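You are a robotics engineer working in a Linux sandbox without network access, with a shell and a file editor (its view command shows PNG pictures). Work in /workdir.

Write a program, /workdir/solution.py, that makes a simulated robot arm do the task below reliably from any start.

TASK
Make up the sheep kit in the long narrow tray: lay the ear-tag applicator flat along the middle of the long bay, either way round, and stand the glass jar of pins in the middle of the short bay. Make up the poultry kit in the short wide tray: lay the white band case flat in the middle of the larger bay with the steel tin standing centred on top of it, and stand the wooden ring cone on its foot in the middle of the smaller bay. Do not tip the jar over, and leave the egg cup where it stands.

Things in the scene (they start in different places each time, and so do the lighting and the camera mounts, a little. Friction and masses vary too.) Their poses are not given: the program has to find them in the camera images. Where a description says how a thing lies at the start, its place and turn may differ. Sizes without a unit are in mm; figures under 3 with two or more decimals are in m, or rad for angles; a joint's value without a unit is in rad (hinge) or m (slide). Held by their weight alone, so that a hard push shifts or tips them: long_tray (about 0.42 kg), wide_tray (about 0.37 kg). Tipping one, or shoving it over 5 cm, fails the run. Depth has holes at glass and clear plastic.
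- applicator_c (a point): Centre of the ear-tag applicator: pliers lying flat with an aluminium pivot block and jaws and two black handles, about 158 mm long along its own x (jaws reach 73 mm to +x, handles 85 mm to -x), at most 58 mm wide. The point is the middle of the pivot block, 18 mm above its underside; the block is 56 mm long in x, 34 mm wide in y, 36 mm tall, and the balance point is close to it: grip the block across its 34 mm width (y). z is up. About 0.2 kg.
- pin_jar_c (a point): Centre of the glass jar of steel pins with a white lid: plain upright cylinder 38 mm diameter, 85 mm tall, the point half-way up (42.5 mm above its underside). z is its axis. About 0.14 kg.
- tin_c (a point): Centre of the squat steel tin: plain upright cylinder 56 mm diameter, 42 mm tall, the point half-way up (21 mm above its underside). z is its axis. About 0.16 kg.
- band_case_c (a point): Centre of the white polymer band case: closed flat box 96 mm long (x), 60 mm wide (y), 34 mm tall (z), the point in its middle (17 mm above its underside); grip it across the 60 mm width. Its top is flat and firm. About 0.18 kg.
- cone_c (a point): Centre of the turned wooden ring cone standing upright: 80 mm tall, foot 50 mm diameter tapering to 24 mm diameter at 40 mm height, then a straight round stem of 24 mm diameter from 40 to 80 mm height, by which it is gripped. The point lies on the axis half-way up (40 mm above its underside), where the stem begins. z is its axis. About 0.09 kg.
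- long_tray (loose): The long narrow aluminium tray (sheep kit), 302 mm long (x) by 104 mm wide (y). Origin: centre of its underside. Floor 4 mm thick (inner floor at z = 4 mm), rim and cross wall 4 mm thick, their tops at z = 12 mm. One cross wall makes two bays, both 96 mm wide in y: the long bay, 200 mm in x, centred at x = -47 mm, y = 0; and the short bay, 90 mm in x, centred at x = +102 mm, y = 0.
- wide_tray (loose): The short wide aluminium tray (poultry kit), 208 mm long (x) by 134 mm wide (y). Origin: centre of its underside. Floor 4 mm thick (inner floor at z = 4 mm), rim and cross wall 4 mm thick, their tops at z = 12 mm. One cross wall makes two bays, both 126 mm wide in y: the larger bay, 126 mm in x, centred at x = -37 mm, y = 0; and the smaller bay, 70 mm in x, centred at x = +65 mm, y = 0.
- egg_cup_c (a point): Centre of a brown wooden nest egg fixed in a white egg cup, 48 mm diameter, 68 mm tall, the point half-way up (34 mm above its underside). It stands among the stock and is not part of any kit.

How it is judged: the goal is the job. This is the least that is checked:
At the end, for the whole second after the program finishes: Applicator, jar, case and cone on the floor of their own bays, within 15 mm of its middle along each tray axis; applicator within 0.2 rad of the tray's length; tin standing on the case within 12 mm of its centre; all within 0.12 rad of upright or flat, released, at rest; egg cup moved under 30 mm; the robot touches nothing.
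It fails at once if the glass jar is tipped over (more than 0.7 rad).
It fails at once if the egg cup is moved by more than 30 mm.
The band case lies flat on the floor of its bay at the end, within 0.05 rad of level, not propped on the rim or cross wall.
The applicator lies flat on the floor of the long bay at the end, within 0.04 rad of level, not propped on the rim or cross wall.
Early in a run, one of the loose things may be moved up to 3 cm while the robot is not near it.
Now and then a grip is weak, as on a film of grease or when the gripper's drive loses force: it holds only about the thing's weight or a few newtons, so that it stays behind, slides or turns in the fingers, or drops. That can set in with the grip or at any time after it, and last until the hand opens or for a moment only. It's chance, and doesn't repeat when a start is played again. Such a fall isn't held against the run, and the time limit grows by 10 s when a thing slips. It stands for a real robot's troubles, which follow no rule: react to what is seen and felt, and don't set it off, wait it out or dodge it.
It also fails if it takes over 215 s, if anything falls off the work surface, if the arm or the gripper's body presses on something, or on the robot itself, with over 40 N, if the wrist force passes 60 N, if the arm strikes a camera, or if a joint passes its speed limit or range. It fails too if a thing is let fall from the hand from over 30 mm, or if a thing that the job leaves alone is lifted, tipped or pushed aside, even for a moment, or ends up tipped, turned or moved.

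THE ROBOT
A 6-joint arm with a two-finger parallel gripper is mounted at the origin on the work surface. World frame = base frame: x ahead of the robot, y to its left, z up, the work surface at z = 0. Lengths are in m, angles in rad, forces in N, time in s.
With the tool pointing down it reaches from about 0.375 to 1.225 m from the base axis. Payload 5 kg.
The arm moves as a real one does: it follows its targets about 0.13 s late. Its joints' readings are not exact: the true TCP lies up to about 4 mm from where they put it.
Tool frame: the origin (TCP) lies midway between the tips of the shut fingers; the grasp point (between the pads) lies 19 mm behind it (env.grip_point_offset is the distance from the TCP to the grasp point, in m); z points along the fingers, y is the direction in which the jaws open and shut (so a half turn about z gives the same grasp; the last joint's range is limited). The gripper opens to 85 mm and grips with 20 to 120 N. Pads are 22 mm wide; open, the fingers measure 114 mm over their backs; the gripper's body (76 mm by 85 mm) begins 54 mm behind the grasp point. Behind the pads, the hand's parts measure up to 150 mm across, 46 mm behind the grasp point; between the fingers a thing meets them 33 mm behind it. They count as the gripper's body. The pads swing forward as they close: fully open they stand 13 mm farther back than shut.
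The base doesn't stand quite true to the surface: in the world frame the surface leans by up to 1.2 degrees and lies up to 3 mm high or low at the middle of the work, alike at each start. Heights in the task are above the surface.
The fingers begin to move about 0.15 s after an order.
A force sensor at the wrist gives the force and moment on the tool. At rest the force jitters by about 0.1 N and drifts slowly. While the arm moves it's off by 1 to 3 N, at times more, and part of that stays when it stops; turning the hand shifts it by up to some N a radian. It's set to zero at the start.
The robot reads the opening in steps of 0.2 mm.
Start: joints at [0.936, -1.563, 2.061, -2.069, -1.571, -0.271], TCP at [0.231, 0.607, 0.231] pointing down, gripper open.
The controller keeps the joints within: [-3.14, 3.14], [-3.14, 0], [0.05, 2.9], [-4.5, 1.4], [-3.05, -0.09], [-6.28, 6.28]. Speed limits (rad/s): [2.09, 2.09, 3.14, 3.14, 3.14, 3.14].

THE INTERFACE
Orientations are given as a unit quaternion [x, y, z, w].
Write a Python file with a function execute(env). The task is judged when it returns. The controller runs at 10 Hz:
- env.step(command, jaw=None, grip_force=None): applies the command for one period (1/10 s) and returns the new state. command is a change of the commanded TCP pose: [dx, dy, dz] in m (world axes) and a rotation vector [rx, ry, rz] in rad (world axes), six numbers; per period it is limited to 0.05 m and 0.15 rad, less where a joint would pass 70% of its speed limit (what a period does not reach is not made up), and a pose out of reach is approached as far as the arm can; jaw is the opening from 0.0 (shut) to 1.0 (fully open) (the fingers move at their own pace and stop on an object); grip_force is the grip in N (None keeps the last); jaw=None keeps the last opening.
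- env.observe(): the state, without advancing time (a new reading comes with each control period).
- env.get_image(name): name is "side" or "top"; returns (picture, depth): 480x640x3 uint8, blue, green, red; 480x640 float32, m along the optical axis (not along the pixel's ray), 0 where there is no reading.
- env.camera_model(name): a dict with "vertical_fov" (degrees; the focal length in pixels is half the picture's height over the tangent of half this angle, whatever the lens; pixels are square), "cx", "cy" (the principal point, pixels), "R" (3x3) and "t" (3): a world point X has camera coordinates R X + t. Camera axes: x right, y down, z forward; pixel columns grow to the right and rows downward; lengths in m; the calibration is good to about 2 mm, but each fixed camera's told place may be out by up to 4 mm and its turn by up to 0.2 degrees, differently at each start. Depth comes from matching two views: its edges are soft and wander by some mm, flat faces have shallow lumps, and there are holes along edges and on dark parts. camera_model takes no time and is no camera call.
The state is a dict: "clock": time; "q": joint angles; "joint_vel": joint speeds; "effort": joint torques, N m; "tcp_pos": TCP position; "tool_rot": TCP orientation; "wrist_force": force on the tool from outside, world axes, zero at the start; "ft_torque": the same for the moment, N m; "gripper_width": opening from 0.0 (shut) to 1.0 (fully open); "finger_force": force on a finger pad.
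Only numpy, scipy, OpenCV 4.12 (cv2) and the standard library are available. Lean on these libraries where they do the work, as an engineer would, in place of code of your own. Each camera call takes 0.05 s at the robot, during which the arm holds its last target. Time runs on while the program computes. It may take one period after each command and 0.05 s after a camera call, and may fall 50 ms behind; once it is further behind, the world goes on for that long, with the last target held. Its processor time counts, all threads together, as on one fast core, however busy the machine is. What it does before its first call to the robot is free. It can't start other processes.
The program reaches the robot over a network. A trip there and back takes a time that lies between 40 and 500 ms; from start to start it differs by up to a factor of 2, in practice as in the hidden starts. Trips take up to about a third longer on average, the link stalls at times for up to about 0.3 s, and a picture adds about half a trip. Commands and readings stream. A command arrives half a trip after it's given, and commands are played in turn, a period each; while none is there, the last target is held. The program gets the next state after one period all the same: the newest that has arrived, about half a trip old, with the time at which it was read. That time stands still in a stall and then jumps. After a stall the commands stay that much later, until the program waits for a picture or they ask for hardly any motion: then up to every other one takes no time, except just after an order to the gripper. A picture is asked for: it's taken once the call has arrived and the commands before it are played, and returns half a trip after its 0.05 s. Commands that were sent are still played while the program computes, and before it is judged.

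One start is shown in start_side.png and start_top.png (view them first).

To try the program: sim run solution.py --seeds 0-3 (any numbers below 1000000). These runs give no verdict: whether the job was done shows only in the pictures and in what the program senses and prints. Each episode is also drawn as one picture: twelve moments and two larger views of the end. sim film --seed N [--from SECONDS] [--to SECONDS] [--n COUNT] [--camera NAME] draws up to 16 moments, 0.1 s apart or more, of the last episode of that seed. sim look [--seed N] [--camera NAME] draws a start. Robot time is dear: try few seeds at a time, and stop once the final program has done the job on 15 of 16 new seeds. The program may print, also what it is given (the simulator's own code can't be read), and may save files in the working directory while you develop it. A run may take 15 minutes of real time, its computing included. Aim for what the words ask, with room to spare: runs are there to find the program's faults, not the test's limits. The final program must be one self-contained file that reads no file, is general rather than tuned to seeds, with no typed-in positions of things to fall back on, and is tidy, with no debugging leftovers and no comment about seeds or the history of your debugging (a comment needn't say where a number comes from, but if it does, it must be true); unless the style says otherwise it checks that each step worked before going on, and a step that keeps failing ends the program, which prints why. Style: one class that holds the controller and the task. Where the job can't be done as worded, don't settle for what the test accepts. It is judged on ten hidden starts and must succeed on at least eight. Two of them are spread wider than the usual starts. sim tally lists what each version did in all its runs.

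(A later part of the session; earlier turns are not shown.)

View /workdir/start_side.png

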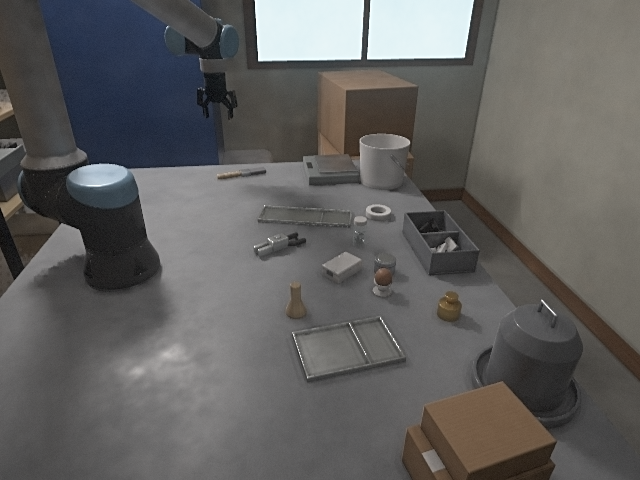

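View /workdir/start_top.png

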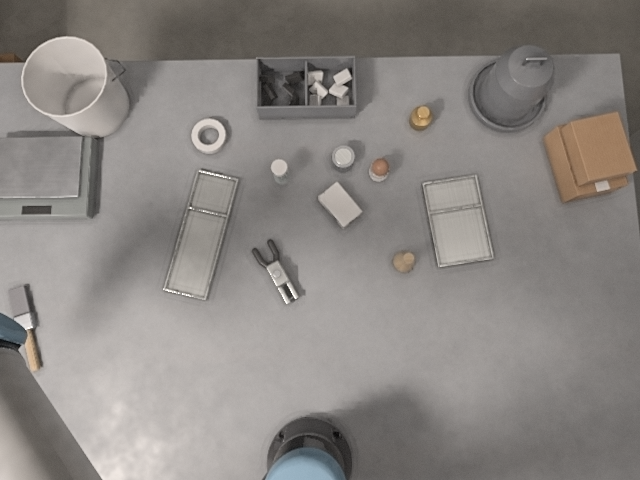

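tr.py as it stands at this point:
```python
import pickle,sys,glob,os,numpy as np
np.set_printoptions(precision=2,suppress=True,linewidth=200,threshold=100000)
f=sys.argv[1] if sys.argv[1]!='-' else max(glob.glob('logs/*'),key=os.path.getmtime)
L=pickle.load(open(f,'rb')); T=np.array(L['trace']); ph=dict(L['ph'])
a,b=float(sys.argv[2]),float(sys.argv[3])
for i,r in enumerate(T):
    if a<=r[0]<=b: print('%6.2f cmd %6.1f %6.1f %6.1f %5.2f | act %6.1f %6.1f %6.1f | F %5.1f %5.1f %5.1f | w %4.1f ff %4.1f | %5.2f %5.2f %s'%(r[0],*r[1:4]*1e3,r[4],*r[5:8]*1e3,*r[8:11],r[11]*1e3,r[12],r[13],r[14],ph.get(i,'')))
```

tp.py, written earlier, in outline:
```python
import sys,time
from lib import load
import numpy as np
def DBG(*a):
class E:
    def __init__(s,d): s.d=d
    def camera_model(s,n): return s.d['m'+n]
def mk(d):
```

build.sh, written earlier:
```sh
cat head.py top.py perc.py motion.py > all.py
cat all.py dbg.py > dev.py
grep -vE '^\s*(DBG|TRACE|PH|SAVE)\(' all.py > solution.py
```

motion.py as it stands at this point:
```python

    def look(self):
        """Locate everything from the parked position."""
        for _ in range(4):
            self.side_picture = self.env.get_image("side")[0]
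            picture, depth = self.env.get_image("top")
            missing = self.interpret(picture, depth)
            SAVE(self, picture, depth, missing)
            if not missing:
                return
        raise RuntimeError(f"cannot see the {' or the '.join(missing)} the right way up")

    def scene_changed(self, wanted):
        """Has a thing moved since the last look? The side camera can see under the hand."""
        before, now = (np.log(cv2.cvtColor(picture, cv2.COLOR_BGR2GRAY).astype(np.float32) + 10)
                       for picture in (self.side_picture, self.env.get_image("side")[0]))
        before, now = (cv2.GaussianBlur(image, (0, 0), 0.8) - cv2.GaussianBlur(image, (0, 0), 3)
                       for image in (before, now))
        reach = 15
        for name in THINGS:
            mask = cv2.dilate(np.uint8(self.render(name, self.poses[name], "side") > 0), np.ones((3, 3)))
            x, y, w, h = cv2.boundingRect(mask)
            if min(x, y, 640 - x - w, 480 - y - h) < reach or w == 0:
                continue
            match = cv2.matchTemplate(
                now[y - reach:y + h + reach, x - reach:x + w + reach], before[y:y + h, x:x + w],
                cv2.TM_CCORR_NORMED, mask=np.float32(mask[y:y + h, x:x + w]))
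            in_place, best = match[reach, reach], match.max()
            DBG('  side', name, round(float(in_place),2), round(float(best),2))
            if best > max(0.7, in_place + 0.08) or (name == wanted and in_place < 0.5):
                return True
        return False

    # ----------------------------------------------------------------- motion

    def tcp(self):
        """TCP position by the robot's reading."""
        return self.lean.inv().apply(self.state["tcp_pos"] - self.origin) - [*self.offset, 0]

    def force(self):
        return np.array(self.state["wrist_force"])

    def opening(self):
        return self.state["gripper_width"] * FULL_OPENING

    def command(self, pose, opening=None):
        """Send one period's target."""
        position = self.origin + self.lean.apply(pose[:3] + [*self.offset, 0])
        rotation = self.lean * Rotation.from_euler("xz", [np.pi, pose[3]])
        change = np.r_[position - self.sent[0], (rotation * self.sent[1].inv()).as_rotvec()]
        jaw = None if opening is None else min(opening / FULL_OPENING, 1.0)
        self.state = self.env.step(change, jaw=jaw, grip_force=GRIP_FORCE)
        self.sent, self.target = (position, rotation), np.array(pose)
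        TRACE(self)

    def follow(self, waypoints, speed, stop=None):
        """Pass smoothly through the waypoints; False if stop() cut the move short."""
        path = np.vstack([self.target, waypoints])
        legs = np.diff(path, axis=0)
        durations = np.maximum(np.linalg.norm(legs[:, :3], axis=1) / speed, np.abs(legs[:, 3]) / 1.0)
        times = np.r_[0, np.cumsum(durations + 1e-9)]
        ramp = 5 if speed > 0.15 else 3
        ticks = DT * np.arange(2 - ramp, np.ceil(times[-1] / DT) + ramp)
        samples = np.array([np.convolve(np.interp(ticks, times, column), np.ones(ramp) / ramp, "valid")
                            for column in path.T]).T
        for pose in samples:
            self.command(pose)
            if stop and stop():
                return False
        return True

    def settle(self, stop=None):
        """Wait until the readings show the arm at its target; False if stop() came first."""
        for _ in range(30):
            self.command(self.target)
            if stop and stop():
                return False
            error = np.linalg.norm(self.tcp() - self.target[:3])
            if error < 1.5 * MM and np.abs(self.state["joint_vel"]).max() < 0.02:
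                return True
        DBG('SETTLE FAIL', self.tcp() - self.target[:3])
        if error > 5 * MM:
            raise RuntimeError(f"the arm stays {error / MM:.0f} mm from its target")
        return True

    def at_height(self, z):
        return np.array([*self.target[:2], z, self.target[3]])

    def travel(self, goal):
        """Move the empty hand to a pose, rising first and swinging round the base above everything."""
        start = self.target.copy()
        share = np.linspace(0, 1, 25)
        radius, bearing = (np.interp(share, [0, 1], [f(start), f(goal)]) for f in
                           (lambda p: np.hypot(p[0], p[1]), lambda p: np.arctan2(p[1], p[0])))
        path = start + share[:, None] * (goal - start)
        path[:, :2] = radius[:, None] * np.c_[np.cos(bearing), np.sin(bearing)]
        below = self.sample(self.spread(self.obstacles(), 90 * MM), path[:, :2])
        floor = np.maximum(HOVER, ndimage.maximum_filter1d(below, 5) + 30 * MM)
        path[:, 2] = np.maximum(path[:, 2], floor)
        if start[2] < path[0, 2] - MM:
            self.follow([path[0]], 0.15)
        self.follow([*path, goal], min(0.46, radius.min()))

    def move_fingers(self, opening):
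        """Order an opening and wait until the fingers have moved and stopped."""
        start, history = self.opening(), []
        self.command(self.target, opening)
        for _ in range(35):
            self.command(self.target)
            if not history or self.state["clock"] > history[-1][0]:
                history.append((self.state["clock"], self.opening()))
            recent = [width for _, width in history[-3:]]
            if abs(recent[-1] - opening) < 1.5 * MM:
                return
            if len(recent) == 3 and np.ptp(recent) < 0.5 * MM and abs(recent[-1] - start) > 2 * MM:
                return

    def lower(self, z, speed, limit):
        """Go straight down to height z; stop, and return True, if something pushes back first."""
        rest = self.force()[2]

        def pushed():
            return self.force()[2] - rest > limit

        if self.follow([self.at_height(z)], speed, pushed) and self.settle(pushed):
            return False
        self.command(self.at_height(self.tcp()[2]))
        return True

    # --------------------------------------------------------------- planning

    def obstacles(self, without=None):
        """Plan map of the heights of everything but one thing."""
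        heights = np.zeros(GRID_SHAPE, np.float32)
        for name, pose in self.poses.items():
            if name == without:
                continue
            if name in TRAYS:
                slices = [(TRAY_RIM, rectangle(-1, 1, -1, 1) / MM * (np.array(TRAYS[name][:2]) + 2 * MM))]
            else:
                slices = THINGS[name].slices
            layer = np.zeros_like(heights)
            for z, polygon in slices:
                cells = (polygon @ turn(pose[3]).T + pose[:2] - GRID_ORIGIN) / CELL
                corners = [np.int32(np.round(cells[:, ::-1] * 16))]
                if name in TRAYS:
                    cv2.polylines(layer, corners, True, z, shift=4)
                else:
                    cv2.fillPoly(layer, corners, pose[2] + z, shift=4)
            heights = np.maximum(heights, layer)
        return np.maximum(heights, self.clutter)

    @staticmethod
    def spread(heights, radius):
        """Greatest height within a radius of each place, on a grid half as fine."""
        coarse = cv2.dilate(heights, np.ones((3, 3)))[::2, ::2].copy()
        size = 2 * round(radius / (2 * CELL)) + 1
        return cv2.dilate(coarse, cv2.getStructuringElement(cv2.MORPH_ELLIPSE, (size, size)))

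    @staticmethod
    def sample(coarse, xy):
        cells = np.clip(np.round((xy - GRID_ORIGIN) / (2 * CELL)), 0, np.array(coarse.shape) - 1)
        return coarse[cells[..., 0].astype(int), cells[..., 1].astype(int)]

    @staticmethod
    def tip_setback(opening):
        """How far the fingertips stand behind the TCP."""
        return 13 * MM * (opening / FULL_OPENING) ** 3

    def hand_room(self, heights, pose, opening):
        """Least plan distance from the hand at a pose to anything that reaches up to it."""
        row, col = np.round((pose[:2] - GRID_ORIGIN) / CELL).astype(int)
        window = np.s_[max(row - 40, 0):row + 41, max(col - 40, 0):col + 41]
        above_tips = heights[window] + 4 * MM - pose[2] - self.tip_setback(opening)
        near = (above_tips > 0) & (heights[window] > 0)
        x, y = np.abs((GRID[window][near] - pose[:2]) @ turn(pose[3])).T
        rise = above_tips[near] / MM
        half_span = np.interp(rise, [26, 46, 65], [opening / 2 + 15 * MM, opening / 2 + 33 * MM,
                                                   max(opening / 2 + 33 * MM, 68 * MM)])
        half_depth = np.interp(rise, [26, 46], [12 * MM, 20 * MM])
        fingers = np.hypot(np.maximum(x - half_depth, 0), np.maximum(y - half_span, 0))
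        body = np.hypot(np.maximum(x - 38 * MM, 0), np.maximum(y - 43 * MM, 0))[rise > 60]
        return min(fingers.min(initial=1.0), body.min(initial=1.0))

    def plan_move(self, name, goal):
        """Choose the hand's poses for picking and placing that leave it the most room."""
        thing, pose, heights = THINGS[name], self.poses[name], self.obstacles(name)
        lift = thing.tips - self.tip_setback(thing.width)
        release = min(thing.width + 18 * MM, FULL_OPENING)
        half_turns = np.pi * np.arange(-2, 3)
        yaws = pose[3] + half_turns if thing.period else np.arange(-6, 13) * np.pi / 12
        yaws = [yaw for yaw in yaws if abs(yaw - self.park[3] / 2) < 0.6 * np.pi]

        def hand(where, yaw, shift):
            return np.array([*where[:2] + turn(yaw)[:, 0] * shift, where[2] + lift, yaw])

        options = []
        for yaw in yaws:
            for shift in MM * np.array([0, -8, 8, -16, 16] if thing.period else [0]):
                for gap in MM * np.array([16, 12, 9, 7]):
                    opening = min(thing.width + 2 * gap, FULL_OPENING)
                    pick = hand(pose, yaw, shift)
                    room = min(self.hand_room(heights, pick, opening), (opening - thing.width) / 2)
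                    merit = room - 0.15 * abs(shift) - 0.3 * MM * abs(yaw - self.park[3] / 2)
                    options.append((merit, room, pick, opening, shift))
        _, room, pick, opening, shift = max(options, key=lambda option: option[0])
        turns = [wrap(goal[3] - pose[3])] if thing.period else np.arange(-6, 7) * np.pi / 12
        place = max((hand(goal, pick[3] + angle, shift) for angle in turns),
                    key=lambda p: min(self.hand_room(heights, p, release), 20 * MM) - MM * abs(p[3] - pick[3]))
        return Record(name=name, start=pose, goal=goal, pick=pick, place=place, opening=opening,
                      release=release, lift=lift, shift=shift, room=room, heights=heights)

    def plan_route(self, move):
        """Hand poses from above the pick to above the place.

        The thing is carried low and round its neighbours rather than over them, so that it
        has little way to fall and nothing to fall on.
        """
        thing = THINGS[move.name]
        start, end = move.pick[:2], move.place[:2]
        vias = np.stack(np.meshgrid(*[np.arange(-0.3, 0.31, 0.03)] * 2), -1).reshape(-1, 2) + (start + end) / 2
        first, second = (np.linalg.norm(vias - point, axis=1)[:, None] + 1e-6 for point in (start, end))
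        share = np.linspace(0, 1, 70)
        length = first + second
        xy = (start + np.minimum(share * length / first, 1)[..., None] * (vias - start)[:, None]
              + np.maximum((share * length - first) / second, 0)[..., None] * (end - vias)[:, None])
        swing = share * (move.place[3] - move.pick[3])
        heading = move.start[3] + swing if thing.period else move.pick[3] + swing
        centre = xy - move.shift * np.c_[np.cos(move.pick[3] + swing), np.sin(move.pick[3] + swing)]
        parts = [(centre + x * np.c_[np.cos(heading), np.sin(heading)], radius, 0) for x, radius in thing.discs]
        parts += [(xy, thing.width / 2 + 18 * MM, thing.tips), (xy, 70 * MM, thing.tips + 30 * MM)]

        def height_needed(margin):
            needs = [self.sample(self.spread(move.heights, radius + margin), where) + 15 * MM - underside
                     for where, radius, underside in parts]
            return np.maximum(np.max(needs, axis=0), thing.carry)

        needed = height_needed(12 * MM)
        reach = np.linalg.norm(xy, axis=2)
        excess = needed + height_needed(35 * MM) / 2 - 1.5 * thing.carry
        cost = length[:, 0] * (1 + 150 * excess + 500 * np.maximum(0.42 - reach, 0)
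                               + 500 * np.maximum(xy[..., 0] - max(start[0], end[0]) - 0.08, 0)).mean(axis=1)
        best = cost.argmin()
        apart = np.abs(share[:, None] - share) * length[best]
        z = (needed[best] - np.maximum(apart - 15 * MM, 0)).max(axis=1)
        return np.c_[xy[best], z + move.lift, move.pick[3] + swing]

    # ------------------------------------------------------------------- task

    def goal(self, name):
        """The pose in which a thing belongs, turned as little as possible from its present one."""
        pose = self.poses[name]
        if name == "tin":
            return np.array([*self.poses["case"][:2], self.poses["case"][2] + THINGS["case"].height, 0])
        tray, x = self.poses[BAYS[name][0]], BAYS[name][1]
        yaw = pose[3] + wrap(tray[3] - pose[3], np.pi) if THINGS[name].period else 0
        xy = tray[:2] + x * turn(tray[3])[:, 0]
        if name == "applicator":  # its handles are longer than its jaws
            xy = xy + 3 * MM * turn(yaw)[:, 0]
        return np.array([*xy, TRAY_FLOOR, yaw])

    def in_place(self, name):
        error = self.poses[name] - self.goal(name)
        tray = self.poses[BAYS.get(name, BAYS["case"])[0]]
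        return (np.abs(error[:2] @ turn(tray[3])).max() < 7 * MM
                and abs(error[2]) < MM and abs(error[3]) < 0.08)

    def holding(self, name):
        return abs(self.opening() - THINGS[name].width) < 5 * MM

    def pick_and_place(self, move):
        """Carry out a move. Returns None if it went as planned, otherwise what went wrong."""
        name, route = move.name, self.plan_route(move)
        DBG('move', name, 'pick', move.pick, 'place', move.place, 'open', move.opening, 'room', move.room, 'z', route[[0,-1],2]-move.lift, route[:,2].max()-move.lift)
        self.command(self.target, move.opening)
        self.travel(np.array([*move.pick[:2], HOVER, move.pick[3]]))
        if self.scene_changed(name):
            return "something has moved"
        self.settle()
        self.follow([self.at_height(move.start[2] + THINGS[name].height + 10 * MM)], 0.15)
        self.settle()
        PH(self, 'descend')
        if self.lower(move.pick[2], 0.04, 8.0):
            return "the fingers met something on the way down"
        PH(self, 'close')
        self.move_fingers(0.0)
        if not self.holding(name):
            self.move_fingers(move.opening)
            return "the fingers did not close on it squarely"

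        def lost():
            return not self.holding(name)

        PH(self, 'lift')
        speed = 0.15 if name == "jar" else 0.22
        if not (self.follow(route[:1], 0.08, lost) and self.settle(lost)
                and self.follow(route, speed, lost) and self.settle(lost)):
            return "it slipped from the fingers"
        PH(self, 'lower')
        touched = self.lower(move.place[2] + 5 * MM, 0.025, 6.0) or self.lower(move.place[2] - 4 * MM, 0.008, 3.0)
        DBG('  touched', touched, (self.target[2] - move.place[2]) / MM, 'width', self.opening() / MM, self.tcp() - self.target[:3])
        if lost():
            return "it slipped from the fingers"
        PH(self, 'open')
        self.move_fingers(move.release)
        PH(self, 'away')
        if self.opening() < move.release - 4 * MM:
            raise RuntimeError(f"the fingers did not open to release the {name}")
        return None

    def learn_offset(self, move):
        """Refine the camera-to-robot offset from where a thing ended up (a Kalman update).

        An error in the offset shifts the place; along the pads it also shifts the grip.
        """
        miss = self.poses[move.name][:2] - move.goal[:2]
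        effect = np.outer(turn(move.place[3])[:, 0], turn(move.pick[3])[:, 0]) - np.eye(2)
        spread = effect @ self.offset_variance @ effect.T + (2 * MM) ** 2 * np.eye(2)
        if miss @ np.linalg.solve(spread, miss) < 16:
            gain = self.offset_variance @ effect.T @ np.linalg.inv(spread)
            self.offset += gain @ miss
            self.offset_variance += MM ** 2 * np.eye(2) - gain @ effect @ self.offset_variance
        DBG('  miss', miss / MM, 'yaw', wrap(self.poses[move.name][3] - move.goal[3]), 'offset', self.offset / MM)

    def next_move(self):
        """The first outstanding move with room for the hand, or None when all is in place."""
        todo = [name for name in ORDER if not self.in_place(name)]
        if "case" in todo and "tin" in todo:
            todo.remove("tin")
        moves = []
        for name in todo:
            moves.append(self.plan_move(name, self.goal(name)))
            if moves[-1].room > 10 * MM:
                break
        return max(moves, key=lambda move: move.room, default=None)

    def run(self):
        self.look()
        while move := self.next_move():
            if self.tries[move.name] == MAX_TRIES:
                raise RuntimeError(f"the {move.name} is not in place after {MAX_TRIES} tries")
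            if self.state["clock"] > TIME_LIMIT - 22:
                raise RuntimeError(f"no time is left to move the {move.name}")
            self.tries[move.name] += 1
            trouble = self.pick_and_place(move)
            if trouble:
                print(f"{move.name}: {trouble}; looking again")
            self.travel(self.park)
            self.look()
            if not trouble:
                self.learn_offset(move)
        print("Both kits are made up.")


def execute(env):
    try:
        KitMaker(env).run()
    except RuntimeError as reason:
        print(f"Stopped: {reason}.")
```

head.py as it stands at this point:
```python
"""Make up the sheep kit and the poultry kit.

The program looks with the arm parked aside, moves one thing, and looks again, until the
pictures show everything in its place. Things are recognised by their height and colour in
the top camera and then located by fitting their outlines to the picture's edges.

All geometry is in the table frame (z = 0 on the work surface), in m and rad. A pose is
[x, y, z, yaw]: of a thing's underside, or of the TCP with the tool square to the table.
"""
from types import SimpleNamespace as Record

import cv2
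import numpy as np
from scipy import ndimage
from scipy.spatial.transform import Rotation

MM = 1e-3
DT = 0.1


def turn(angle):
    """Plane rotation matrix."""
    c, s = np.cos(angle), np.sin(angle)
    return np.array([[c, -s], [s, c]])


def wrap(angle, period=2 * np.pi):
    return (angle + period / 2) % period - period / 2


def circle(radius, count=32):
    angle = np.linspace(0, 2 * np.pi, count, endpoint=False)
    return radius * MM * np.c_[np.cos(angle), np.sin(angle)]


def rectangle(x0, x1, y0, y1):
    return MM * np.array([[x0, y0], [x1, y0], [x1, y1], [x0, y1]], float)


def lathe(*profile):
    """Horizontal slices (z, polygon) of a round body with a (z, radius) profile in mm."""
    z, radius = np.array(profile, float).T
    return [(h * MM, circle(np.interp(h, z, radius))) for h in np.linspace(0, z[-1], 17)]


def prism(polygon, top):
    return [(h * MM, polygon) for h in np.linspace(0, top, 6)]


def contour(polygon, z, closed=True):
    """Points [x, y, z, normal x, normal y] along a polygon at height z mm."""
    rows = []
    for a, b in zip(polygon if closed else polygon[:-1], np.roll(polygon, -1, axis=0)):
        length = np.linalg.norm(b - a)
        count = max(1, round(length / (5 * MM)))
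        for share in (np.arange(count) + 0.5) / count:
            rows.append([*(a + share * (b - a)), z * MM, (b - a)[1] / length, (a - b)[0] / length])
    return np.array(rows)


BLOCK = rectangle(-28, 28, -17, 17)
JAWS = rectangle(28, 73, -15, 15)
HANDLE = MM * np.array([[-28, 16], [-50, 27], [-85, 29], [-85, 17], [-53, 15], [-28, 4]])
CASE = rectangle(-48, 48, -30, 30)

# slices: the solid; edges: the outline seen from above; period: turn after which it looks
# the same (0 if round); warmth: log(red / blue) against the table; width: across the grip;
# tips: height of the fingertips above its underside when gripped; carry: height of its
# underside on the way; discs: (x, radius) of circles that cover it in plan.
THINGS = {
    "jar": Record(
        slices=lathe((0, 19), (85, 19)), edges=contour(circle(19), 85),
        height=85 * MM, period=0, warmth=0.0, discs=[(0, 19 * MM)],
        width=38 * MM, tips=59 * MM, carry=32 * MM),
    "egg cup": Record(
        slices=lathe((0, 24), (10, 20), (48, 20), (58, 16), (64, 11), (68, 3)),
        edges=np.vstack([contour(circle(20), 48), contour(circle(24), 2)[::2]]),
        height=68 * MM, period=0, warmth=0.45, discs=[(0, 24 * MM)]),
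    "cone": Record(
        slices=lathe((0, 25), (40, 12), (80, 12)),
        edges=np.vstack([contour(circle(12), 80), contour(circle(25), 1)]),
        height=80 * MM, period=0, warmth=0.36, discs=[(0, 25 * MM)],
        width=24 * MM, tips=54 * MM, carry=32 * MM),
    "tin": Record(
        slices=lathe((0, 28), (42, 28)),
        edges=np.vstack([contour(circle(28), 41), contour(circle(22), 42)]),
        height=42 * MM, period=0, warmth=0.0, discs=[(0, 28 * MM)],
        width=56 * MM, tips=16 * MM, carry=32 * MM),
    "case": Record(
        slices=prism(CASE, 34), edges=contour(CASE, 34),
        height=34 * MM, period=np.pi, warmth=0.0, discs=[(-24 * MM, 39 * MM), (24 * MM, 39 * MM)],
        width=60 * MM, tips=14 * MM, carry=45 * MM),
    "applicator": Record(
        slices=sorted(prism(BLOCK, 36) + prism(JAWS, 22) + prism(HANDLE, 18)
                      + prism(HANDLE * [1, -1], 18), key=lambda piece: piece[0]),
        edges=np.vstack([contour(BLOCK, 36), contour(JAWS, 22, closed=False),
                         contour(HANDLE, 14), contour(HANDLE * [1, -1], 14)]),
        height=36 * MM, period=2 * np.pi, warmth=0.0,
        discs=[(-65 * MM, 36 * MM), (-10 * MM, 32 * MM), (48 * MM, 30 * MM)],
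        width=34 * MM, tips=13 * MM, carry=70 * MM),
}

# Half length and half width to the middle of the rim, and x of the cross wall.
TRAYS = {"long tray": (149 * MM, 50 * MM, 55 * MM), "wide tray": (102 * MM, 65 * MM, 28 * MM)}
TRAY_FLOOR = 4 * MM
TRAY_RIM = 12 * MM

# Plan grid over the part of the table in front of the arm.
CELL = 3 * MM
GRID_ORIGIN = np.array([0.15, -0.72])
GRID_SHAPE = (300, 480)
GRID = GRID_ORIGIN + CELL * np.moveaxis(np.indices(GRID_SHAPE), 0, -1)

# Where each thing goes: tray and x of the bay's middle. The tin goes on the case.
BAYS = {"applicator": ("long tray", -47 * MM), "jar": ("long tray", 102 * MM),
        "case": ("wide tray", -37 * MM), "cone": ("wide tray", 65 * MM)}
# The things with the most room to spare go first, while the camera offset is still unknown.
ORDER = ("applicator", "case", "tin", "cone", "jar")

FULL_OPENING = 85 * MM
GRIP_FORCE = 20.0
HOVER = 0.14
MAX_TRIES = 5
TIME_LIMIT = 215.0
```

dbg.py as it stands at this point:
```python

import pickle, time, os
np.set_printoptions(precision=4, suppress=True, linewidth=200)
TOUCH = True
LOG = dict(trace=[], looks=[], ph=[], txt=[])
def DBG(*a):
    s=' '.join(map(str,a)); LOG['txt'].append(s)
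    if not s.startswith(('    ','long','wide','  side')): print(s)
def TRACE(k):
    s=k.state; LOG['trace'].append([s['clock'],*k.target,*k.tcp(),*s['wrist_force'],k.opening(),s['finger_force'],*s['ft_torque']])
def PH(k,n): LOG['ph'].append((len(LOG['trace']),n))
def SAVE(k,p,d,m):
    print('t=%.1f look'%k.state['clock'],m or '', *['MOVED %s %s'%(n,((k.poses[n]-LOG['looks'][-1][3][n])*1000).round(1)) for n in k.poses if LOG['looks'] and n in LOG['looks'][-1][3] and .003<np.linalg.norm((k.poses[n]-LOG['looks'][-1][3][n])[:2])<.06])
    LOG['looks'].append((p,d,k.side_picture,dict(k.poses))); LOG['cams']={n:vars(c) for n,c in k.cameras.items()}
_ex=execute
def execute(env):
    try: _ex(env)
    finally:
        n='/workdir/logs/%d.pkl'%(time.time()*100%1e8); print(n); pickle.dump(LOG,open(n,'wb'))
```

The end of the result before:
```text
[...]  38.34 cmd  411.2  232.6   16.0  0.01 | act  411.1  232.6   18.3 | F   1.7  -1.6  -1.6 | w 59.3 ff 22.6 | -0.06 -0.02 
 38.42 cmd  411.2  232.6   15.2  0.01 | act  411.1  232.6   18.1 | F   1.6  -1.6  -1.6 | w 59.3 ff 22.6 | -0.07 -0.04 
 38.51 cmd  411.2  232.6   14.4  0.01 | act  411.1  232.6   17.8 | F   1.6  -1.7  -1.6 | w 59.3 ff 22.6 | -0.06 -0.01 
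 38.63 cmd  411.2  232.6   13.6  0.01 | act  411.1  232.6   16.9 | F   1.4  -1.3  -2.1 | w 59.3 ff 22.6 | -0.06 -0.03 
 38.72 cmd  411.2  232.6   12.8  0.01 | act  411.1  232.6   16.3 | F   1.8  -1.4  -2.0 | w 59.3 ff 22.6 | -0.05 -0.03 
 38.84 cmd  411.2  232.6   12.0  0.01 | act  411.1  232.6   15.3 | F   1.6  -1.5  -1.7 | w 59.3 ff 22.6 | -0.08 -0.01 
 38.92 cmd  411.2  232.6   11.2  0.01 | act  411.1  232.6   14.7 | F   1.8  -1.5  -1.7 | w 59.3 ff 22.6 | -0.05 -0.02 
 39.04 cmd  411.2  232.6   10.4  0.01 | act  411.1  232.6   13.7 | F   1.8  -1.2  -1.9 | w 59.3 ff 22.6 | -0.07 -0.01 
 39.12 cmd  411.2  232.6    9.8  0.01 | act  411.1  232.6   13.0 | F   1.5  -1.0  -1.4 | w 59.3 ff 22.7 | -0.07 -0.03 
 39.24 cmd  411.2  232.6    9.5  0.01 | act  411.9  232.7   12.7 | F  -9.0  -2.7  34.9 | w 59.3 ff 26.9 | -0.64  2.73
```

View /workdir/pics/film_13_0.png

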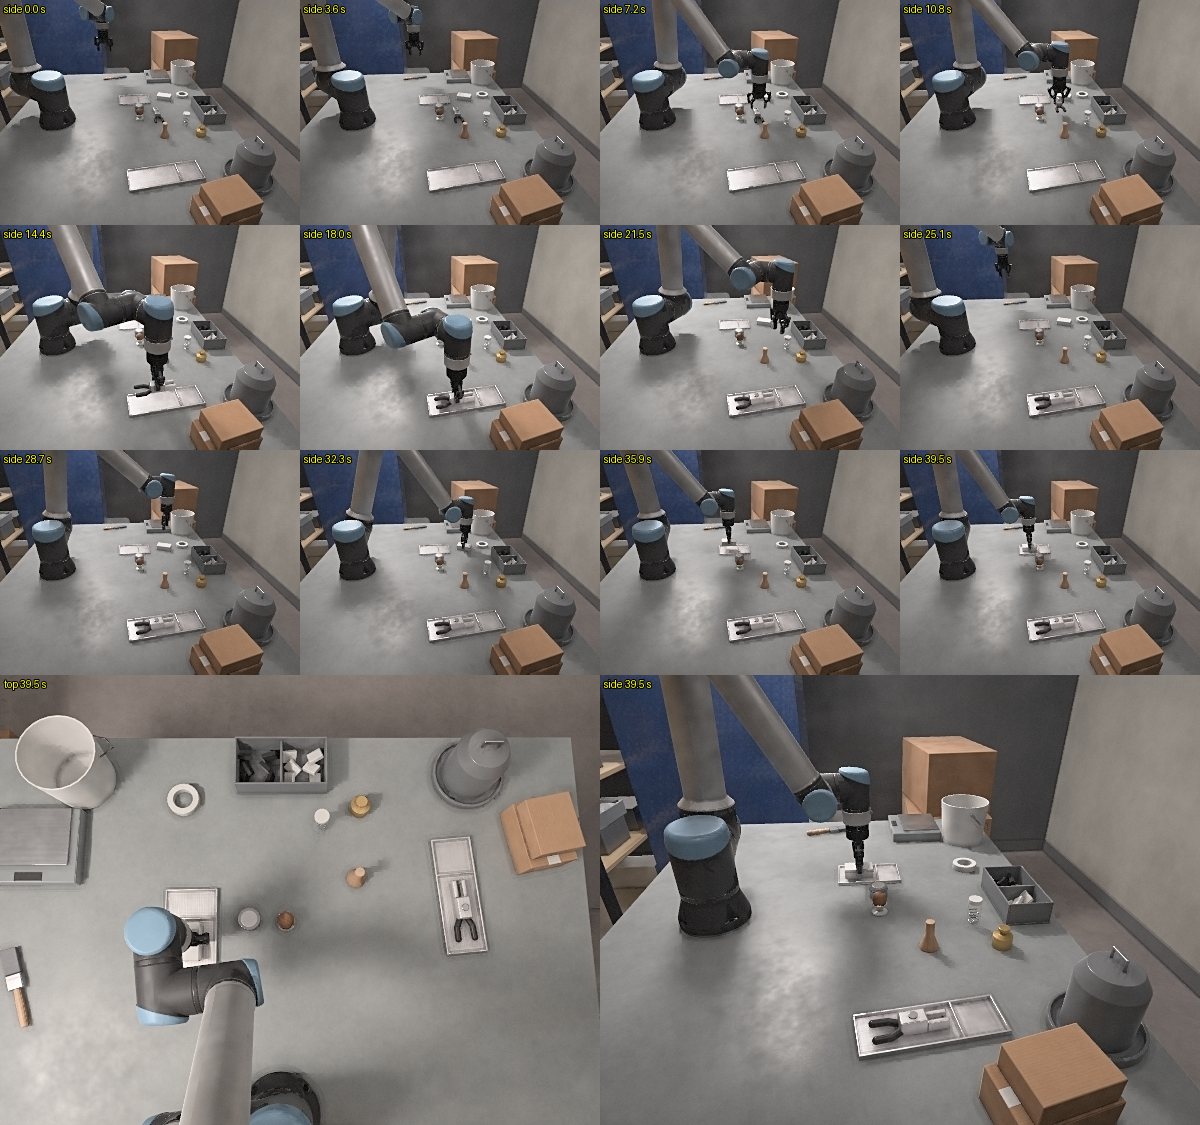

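```bash
cd /workdir; cat all.py dbg.py > exp.py; cat >> exp.py <<'E'
def _ex(env):
    k=KitMaker(env); k.look()
    for name in ('case','cone'):
        m=k.plan_move(name,k.goal(name))
        k.command(k.target,m.opening); k.travel(np.array([*m.pick[:2],HOVER,m.pick[3]])); k.settle()
        k.follow([m.pick],0.1); k.settle(); k.move_fingers(0)
        k.follow([k.at_height(m.pick[2]+.003)],0.1); k.settle()
        w=k.opening(); print(name,w,k.state['finger_force'])
        for d in (-4,-2,-1,-.6,-.3,0,.2,.4,.6,.8):
            for _ in range(7): k.command(k.target,w+d*MM)
            print(d,round(k.opening()/MM,2),round(k.state['finger_force'],1),k.force().round(1))
        k.move_fingers(m.opening)
E
sim run exp.py --seeds 0
```

```text
seed 0: stopped at 21.17 s: the force at the wrist passed 60 N (21.17 s, 1.17 s of it while the program computed)
  peaks (forces smoothed over 0.04 s; joint_speed as a share of its limit): {'wrist_N': 60.83, 'joint_speed': 0.55}
  printed:
    t=0.0 look 
    case 0.059312880562060896 23.13680648803711
    -4 59.31 23.1 [ 1.5 -2.5 -1.9]
    -2 59.31 22.6 [ 1.6 -2.4 -0.7]
    -1 59.31 22.6 [ 1.6 -2.4 -0.7]
    -0.6 59.31 22.6 [ 1.6 -2.4 -0.7]
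    -0.3 59.31 22.6 [ 1.6 -2.4 -0.7]
    0 59.31 16.0 [ 1.6 -2.4 -1.3]
    0.2 59.5 8.0 [ 1.6 -2.3 -1.7]
    0.4 59.69 0.7 [ 1.5 -2.4 -1.5]
    0.6 59.88 0.0 [ 1.6 -2.4  0.2]
    0.8 60.07 0.0 [ 1.6 -2.4  0.1]
    /workdir/logs/22322011.pkl
seed 0 drawn, picture: /workdir/pics/film_14_0.png
1 run
```

```bash
cd /workdir; python3 - <<'E'
s=open('motion.py').read()
def R(a,b):
    global s
    assert a in s,a
    s=s.replace(a,b)
R('''    def lower(self''','''    def ease_grip(self):
        """Back the fingers off to a light grip; False if the force does not come down.

        Under the full grip nothing yields, and a thing that has slid down in the fingers would
        meet the tray with a great force. Under a light one it slides back up.
        """
        order = self.opening()
        for _ in range(6):
            force = self.state["finger_force"]
            DBG('  ease', round(order / MM, 2), round(force, 1))
            if force < LIGHT_GRIP + 2.5:
                return True
            if force < GRIP_FORCE:
                order += (force - LIGHT_GRIP) / PAD_STIFFNESS
            elif order != self.opening():
                order += 0.15 * MM
            self.command(self.target, order)
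            for _ in range(12):
                before = self.state["finger_force"]
                self.command(self.target)
                now = self.state["finger_force"]
                if now < force - 1.5 and abs(now - before) < 0.3:
                    break
        return False

    def lower(self''')
i=s.index("        PH(self, 'lower')"); j=s.index("        PH(self, 'open')")
s=s[:i]+'''        PH(self, 'ease')
        if not self.ease_grip():
            raise RuntimeError(f"the grip on the {name} could not be eased")
        PH(self, 'lower')
        touched = self.lower(move.place[2] - PRESS, 0.025, 25.0)
        DBG('  touched', touched, (self.target[2] - move.place[2]) / MM, 'width', self.opening() / MM, self.force(), self.state['finger_force'])
        if lost():
            return "it slipped from the fingers"
'''+s[j:]
R('''        if not (self.follow(route[:1], 0.08, lost) and self.settle(lost)
                and self.follow(route, speed, lost) and self.settle(lost)):''','''        above = move.place + [0, 0, 27 * MM, 0]  # higher than the thing can slide and still be held
        above[2] = min(above[2], route[-1, 2])
        if not (self.follow(route[:1], 0.08, lost) and self.settle(lost)
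                and self.follow(route, speed, lost) and self.follow([above], 0.06, lost)
                and self.settle(lost)):''')
R("        above[2] = min(above[2], route[-1, 2])\n","")
open('motion.py','w').write(s)
s=open('head.py').read()
s=s.replace("GRIP_FORCE = 20.0\n","GRIP_FORCE = 20.0\nLIGHT_GRIP = 6.0\nPAD_STIFFNESS = 40 / MM  # finger force per ordered closing beyond contact\n")
open('head.py','w').write(s)
s=open('dbg.py').read()
s=s.replace("TOUCH = True","PRESS = 0.004")
open('dbg.py','w').write(s)
E
sh build.sh; time sim run dev.py --seeds 0
```

```text
seed 0: ran (110.42 s, 6.35 s of it while the program computed)
  peaks (forces smoothed over 0.04 s; joint_speed as a share of its limit): {'wrist_N': 25.12, 'joint_speed': 0.45}
  printed:
    t=0.0 look 
    move applicator pick [0.572  0.0048 0.0122 1.6013] place [ 0.4911 -0.4601  0.0162  0.0901] open 0.066 room 0.016 z [0.07 0.07] 0.07000000029802322
      ease 33.46 21.1
      ease 33.46 17.7
      ease 33.75 7.4
      touched False -4.0 width 33.8387587822014 [ 1.0292  1.1849 11.1442] 5.169484242796898
    t=23.5 look  MOVED jar [ 9.2 13.   0.   0. ]
      miss [5.4626 1.4504] yaw -0.006658749715185763 offset [-4.4635 -0.2171]
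    move case pick [ 0.6546  0.2308  0.0094 -0.4052] place [0.4112 0.2326 0.0134 0.009 ] open 0.085 room 0.012500000000000004 z [0.045 0.045] 0.04500000178813934
      ease 59.31 22.6
      ease 59.31 17.4
      ease 59.6 5.6
      touched False -4.0 width 59.69309133489461 [-1.0088 -3.5267 16.1879] 7.651146277785301
    t=43.1 look 
      miss [-1.6108  0.0216] yaw 3.132597071885468 offset [-4.1386  0.1013]
    move tin pick [0.4702 0.081  0.0123 0.5236] place [0.4096 0.2326 0.0503 0.5236] open 0.085 room 0.014500000000000002 z [0.0327 0.053 ] 0.05299999937415123
    tin: it slipped from the fingers; looking again
    t=55.0 look 
    move tin pick [0.4706 0.0802 0.0123 0.5236] place [0.4096 0.2328 0.0503 0.5236] open 0.085 room 0.014500000000000002 z [0.037 0.053] 0.05299999937415123
      ease 55.13 21.5
      ease 55.13 16.9
      ease 55.4 8.2
      touched False -4.0000000000000036 width 55.51077283372366 [-3.7147  2.9601 21.8379] 10.431466698646545
    t=73.1 look 
      miss [1.6 0.8] yaw 0.0 offset [-4.1724  0.1323]
    move case pick [ 0.5194 -0.4692  0.0134  0.1239] place [0.4112 0.2325 0.0134 0.0108] open 0.085 room 0.012500000000000004 z [0.045 0.095] 0.0949999988079071
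    case: the fingers did not close on it squarely; looking again
    t=88.1 look  MOVED case [ -3.    5.2   0.  -12.5]
    move case pick [ 0.5164 -0.464   0.0134  0.1114] place [0.4111 0.2325 0.0134 0.0096] open 0.085 room 0.012500000000000004 z [0.045  0.0943] 0.09428010880947113
    case: the fingers did not close on it squarely; looking again
    t=103.1 look ['applicator']
    t=103.1 look ['applicator']
    t=103.1 look ['applicator']
    t=103.1 look ['applicator']
    Stopped: cannot see the applicator the right way up.
    /workdir/logs/22344343.pkl
seed 0 drawn, picture: /workdir/pics/film_15_0.png
1 run

real	3m17.192s
user	0m0.063s
sys	0m0.021s
```

```bash
cd /workdir; python3 tr.py - 48.3 52; cat > rp.py <<'E'
# replay the looks of logs through the current perception
import tp,sys,pickle,cv2,numpy as np
from tp import *
cv2.setNumThreads(1)
def replay(f,show=None,verbose=False):
    L=pickle.load(open(f,'rb')); k=K(); k.cameras={n:Record(**c) for n,c in L['cams'].items()}; k.poses={}; k.park=np.array([.23,.6,.23,1.2])
    for i,(p,d,s,old) in enumerate(L['looks']):
        out=[]; tp.DBG=lambda *a:out.append(a)
        m=k.interpret(p,d)
        if verbose and i==show:
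            for a in out: print(*a)
        line=[]
        for n in THINGS:
            c=sorted([(a[-1],a[2]) for a in out if a[0]=='   ' and a[1]==n],key=lambda x:x[0])
            if c:
                o=[x[0] for x in c if np.linalg.norm(x[1][:2]-c[0][1][:2])>.02 or abs(wrap(x[1][3]-c[0][1][3],THINGS[n].period or 1))>.5]
                line.append('%s %5.2f/%4.2f'%(n[:3],c[0][0],o[0] if o else 9))
        tr=[a[2] for a in out if a[0] in TRAYS]
        diff={n:((k.poses[n]-old[n])*1000).round(1)[[0,1,3]].tolist() for n in k.poses if n in old and np.abs(k.poses[n]-old[n])[:2].max()>.002}
        print(f[-12:-4],i,m,' | '.join(line),*tr,diff or '')
        if i==show: cv2.imwrite('m.png',draw(k,p)[250:1150,200:1700])
if __name__=='__main__':
    if sys.argv[1]=='all':
        for f in sys.argv[2:]: replay(f)
    else: replay(sys.argv[1],int(sys.argv[2]),True)
E
OPENBLAS_NUM_THREADS=1 python3 rp.py logs/22344343.pkl 4
```

View /workdir/m.png

```text
 48.39 cmd  470.2   81.0   52.0  0.52 | act  470.2   81.0   61.2 | F   1.8   0.3  -0.8 | w 85.0 ff  0.0 | -0.03  0.00 
 48.49 cmd  470.2   81.0   52.0  0.52 | act  470.0   81.0   54.7 | F   0.9  -0.2  -0.1 | w 85.0 ff  0.0 | -0.02 -0.01 
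 48.59 cmd  470.2   81.0   52.0  0.52 | act  470.1   81.0   52.6 | F   0.9  -1.0   0.2 | w 85.0 ff  0.0 | -0.04 -0.01 
 48.70 cmd  470.2   81.0   52.0  0.52 | act  470.1   81.0   52.1 | F   1.2  -0.5   0.1 | w 85.0 ff  0.0 | -0.03  0.00 
 48.81 cmd  470.2   81.0   50.7  0.52 | act  470.2   81.0   52.0 | F   1.1  -0.4   0.2 | w 85.0 ff  0.0 | -0.01  0.00 descend
 48.89 cmd  470.2   81.0   48.0  0.52 | act  470.2   81.0   52.0 | F   1.2  -0.4   0.2 | w 85.0 ff  0.0 | -0.01  0.00 
 48.98 cmd  470.2   81.0   44.0  0.52 | act  470.2   81.0   52.0 | F   1.2  -0.4   0.2 | w 85.0 ff  0.0 | -0.01  0.00 
 49.11 cmd  470.2   81.0   40.0  0.52 | act  470.2   81.0   51.8 | F   1.5  -0.6   0.4 | w 85.0 ff  0.0 | -0.02 -0.00 
 49.20 cmd  470.2   81.0   36.0  0.52 | act  470.3   81.0   50.9 | F   0.8   0.2   0.5 | w 85.0 ff  0.0 | -0.01  0.01 
 49.29 cmd  470.2   81.0   32.0  0.52 | act  470.3   81.0   48.9 | F   1.3  -0.1   0.9 | w 85.0 ff  0.0 | -0.03 -0.02 
 49.38 cmd  470.2   81.0   28.0  0.52 | act  470.2   81.0   46.1 | F   1.5  -0.6   0.6 | w 85.0 ff  0.0 | -0.02 -0.01 
 49.51 cmd  470.2   81.0   24.0  0.52 | act  470.2   81.0   41.0 | F   0.7  -1.4   0.5 | w 85.0 ff  0.0 | -0.02  0.02 
 49.60 cmd  470.2   81.0   20.0  0.52 | act  470.2   81.0   37.3 | F   1.1   0.9   1.4 | w 85.0 ff  0.0 | -0.01 -0.02 
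 49.70 cmd  470.2   81.0   16.1  0.52 | act  470.2   81.0   33.3 | F   1.3  -1.1   0.8 | w 85.0 ff  0.0 | -0.02  0.00 
 49.81 cmd  470.2   81.0   13.5  0.52 | act  470.2   81.0   29.0 | F   1.5  -1.0   0.1 | w 85.0 ff  0.0 | -0.04 -0.01 
 49.88 cmd  470.2   81.0   12.3  0.52 | act  470.2   81.0   26.0 | F   1.1  -0.6   0.3 | w 85.0 ff  0.0 | -0.04 -0.00 
 49.98 cmd  470.2   81.0   12.3  0.52 | act  470.2   81.0   22.0 | F   1.2  -0.5   0.0 | w 85.0 ff  0.0 | -0.01 -0.00 
 50.09 cmd  470.2   81.0   12.3  0.52 | act  470.2   81.0   17.8 | F   2.2   0.2  -0.6 | w 85.0 ff  0.0 | -0.02  0.01 
 50.19 cmd  470.2   81.0   12.3  0.52 | act  470.2   81.0   14.9 | F   0.9  -0.4   0.0 | w 85.0 ff  0.0 | -0.02 -0.01 
 50.30 cmd  470.2   81.0   12.3  0.52 | act  470.1   81.0   13.0 | F   1.5  -0.6  -0.3 | w 85.0 ff  0.0 | -0.03  0.00 
 50.41 cmd  470.2   81.0   12.3  0.52 | act  470.2   81.0   12.4 | F   1.4  -0.5   0.2 | w 85.0 ff  0.0 | -0.01 -0.02 
 50.46 cmd  470.2   81.0   12.3  0.52 | act  470.2   81.0   12.3 | F   1.2  -0.3   0.1 | w 85.0 ff  0.0 | -0.01 -0.01 close
 50.58 cmd  470.2   81.0   12.3  0.52 | act  470.2   81.0   12.3 | F   1.2  -0.4   0.2 | w 85.0 ff  0.0 | -0.03  0.00 
 50.69 cmd  470.2   81.0   12.3  0.52 | act  470.2   81.0   12.3 | F   1.3  -0.4   0.1 | w 85.0 ff  0.0 | -0.01 -0.01 
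 50.73 cmd  470.2   81.0   12.3  0.52 | act  470.2   81.0   12.3 | F   1.2  -0.4   0.2 | w 85.0 ff  0.0 | -0.02  0.00 
 50.87 cmd  470.2   81.0   12.3  0.52 | act  470.2   81.0   12.3 | F   1.3  -0.4   0.2 | w 85.0 ff  0.0 | -0.02 -0.02 
 51.01 cmd  470.2   81.0   12.3  0.52 | act  470.2   81.0   12.3 | F   1.3  -0.4   0.2 | w 67.1 ff  0.0 | -0.02 -0.02 
 51.08 cmd  470.2   81.0   12.3  0.52 | act  470.2   81.0   12.3 | F   0.0  -0.6   2.8 | w 56.3 ff  1.3 |  0.29  0.37 
 51.21 cmd  470.2   81.0   12.3  0.52 | act  470.4   81.0   12.4 | F   0.7  -0.5   3.7 | w 55.1 ff 20.7 | -0.01  0.10 
 51.30 cmd  470.2   81.0   12.3  0.52 | act  470.4   81.0   12.4 | F   1.5  -0.5   2.3 | w 55.1 ff 21.1 | -0.05 -0.13 
 51.40 cmd  470.2   81.0   12.3  0.52 | act  470.3   81.0   12.3 | F   1.3  -0.7   0.3 | w 55.5 ff  7.1 | -0.06 -0.11 
 51.50 cmd  470.2   81.0   14.9  0.52 | act  470.3   81.0   12.3 | F   1.4  -0.6   0.3 | w 55.5 ff  6.6 | -0.07 -0.10 lift
 51.61 cmd  470.2   81.0   20.3  0.52 | act  470.3   81.0   12.3 | F   1.4  -0.6   0.4 | w 55.5 ff  6.6 | -0.06 -0.09 
 51.69 cmd  470.2   81.0   28.3  0.52 | act  470.3   81.0   12.3 | F   1.4  -0.5   0.4 | w 55.5 ff  6.6 | -0.06 -0.09 
 51.80 cmd  470.2   81.0   36.3  0.52 | act  470.1   81.0   12.6 | F   1.3  -0.8  -0.8 | w 55.5 ff  6.5 | -0.08 -0.05 
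 51.91 cmd  470.2   81.0   41.9  0.52 | act  470.1   81.0   14.8 | F   0.8  -0.4  -1.3 | w 55.5 ff  6.0 | -0.07 -0.03 
 51.99 cmd  470.2   81.0   44.8  0.52 | act  470.1   81.0   18.6 | F   1.5  -1.2  -0.3 | w 55.5 ff  5.2 | -0.10 -0.03 
22344343 0 [] jar -0.09/9.00 | egg -0.03/0.34 | con -0.06/9.00 | tin  0.02/0.37 | cas -0.17/0.61 | app -0.05/0.11 0.64 0.524 
22344343 1 [] jar -0.15/9.00 | egg -0.01/0.41 | con -0.03/9.00 | tin  0.03/0.54 | cas -0.16/0.41 | app  0.03/0.25 0.653 0.509 
22344343 2 [] jar -0.17/9.00 | egg -0.11/0.36 | con -0.06/9.00 | tin -0.02/0.47 | cas  0.12/0.40 | app -0.02/0.21 0.654 0.543 
22344343 3 [] jar -0.15/9.00 | egg -0.10/0.32 | con -0.08/9.00 | tin  0.04/0.49 | cas  0.16/0.42 | app  0.02/0.22 0.652 0.535 
long tray [ 0.5348 -0.4563  0.      0.0895] 0.654 [ 0.9544  0.5346 -0.4562  0.      0.0898] [0.85] [0.65 0.65 0.65]
wide tray [0.4482 0.2329 0.     0.0108] 0.54 [0.947  0.4542 0.233  0.     0.009 ] [0.77] [0.54 0.54 0.54]
       jar [ 0.72  -0.105  0.     0.   ] [0.213 0.    0.047 0.007]
       jar [ 0.721  -0.1022  0.      0.    ] [0.188 0.    0.048 0.007]
    jar [ 0.721  -0.1022  0.      0.    ] fit 0.65 cost -0.09
       jar [0.411 0.231 0.004 0.   ] [0.459 0.13  0.04  0.016]
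       jar [0.41   0.2314 0.004  0.    ] [0.463 0.129 0.04  0.016]
    jar [0.41   0.2314 0.004  0.    ] fit 0.5 cost 0.38
       egg cup [ 0.576 -0.192  0.     0.   ] [0.36  0.    0.236 0.014]
       egg cup [ 0.5786 -0.1932  0.      0.    ] [0.363 0.    0.264 0.014]
    egg cup [ 0.5786 -0.1932  0.      0.    ] fit 0.47 cost 0.4
       egg cup [ 0.762 -0.201  0.     0.   ] [ 0.369  0.     0.087 -0.071]
       egg cup [ 0.7726 -0.2068  0.      0.    ] [ 0.36   0.     0.159 -0.069]
    egg cup [ 0.7726 -0.2068  0.      0.    ] fit 0.56 cost 0.47
       egg cup [ 0.462 -0.012  0.     0.   ] [0.134 0.    0.139 0.043]
       egg cup [ 0.466  -0.0112  0.      0.    ] [0.13  0.    0.102 0.043]
    egg cup [ 0.466  -0.0112  0.      0.    ] fit 0.68 cost -0.11
       cone [ 0.573 -0.189  0.     0.   ] [0.168 0.    0.158 0.014]
       cone [ 0.5798 -0.1944  0.      0.    ] [0.184 0.    0.095 0.013]
    cone [ 0.5798 -0.1944  0.      0.    ] fit 0.59 cost -0.02
       cone [ 0.759 -0.201  0.     0.   ] [ 0.842  0.     0.267 -0.074]
       cone [ 0.732 -0.573  0.     0.   ] [0.817 0.211 0.413 0.013]
       tin [ 0.498 -0.459  0.004  0.   ] [0.634 0.    0.046 0.017]
       tin [ 0.4926 -0.454   0.004   0.    ] [0.665 0.018 0.047 0.017]
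    tin [ 0.4926 -0.454   0.004   0.    ] fit 0.4 cost 0.53
       tin [0.588 0.543 0.    0.   ] [0.127 0.421 0.033 0.005]
       tin [0.5896 0.5434 0.     0.    ] [0.119 0.431 0.033 0.005]
    tin [0.5896 0.5434 0.     0.    ] fit 0.32 cost 0.42
       tin [ 0.924 -0.096  0.     0.   ] [0.459 0.273 0.046 0.009]
       tin [ 0.911  -0.0868  0.      0.    ] [0.583 0.376 0.051 0.009]
    tin [ 0.911  -0.0868  0.      0.    ] fit 0.46 cost 0.78
       tin [0.408 0.234 0.038 0.   ] [0.398 0.    0.039 0.016]
       tin [0.4112 0.2336 0.038  0.    ] [0.39  0.    0.039 0.016]
    tin [0.4112 0.2336 0.038  0.    ] fit 0.46 cost 0.2
       case [ 0.513  -0.459   0.004   0.3927] [0.66  0.    0.058 0.017]
       case [ 0.5194 -0.4692  0.004   0.1239] [0.612 0.    0.057 0.017]
    case [ 0.5194 -0.4692  0.004   0.1239] fit 0.53 cost 0.4
       case [ 0.906 -0.09   0.     0.   ] [0.441 0.337 0.046 0.009]
       case [ 0.9068 -0.0844  0.     -0.0437] [0.47  0.412 0.046 0.009]
    case [ 0.9068 -0.0844  0.     -0.0437] fit 0.54 cost 0.66
       case [0.924  0.006  0.     1.5708] [0.407 0.36  0.045 0.01 ]
       case [0.9254 0.0106 0.     1.5708] [0.422 0.352 0.043 0.01 ]
    case [0.9254 0.0106 0.     1.5708] fit 0.43 cost 0.6
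       applicator [ 0.921  -0.099   0.      2.9452] [0.399 0.27  0.067 0.009]
       applicator [ 0.9084 -0.0916  0.      3.0652] [0.441 0.343 0.052 0.009]
    applicator [ 0.9084 -0.0916  0.      3.0652] fit 0.35 cost 0.66
       applicator [0.378  0.228  0.004  1.3744] [0.569 0.    0.054 0.012]
       applicator [0.3758 0.2226 0.004  1.5086] [0.594 0.    0.053 0.012]
    applicator [0.3758 0.2226 0.004  1.5086] fit 0.24 cost 0.53
       applicator [0.903  0.111  0.     0.9817] [0.509 0.42  0.032 0.009]
       applicator [0.9114 0.098  0.     0.7806] [0.511 0.444 0.035 0.011]
    applicator [0.9114 0.098  0.     0.7806] fit 0.4 cost 0.79
       applicator [ 0.921  -0.099   0.      6.0868] [0.483 0.369 0.064 0.009]
       applicator [ 0.9308 -0.0974  0.      6.1045] [0.495 0.399 0.069 0.01 ]
    applicator [ 0.9308 -0.0974  0.      6.1045] fit 0.39 cost 0.77
       applicator [0.378 0.228 0.004 4.516] [0.575 0.    0.055 0.012]
       applicator [0.3704 0.219  0.004  4.6819] [0.71  0.005 0.05  0.014]
    applicator [0.3704 0.219  0.004  4.6819] fit 0.27 cost 0.63
       applicator [0.903  0.111  0.     4.1233] [0.5   0.404 0.03  0.009]
       applicator [0.8986 0.0976 0.     4.0351] [0.538 0.38  0.031 0.012]
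    applicator [0.8986 0.0976 0.     4.0351] fit 0.37 cost 0.76
22344343 4 [] jar -0.09/0.38 | egg -0.11/0.40 | con -0.02/9.00 | tin  0.20/0.42 | cas  0.40/0.60 | app  0.53/0.63 0.654 0.54 
22344343 5 [] jar -0.14/0.31 | egg -0.04/0.36 | con -0.03/9.00 | tin  0.42/0.43 | cas  0.45/0.66 | app  0.54/0.59 0.655 0.543 
22344343 6 ['applicator'] jar -0.13/0.21 | egg -0.03/0.36 | con  0.01/9.00 | tin  0.43/0.45 | cas  0.47/0.70 | app  0.66/0.68 0.653 0.542 
22344343 7 ['applicator'] jar -0.15/0.33 | egg -0.08/0.34 | con -0.04/9.00 | tin  0.43/0.48 | cas  0.46/0.77 | app  0.64/0.68 0.653 0.543 
22344343 8 ['applicator'] jar -0.15/0.44 | egg -0.11/0.42 | con -0.03/9.00 | tin  0.40/0.49 | cas  0.46/0.66 | app  0.60/0.64 0.652 0.543 
22344343 9 ['applicator'] jar -0.14/0.21 | egg -0.10/0.25 | con -0.03/9.00 | tin  0.41/0.48 | cas  0.48/0.75 | app  0.72/0.75 0.653 0.544
```

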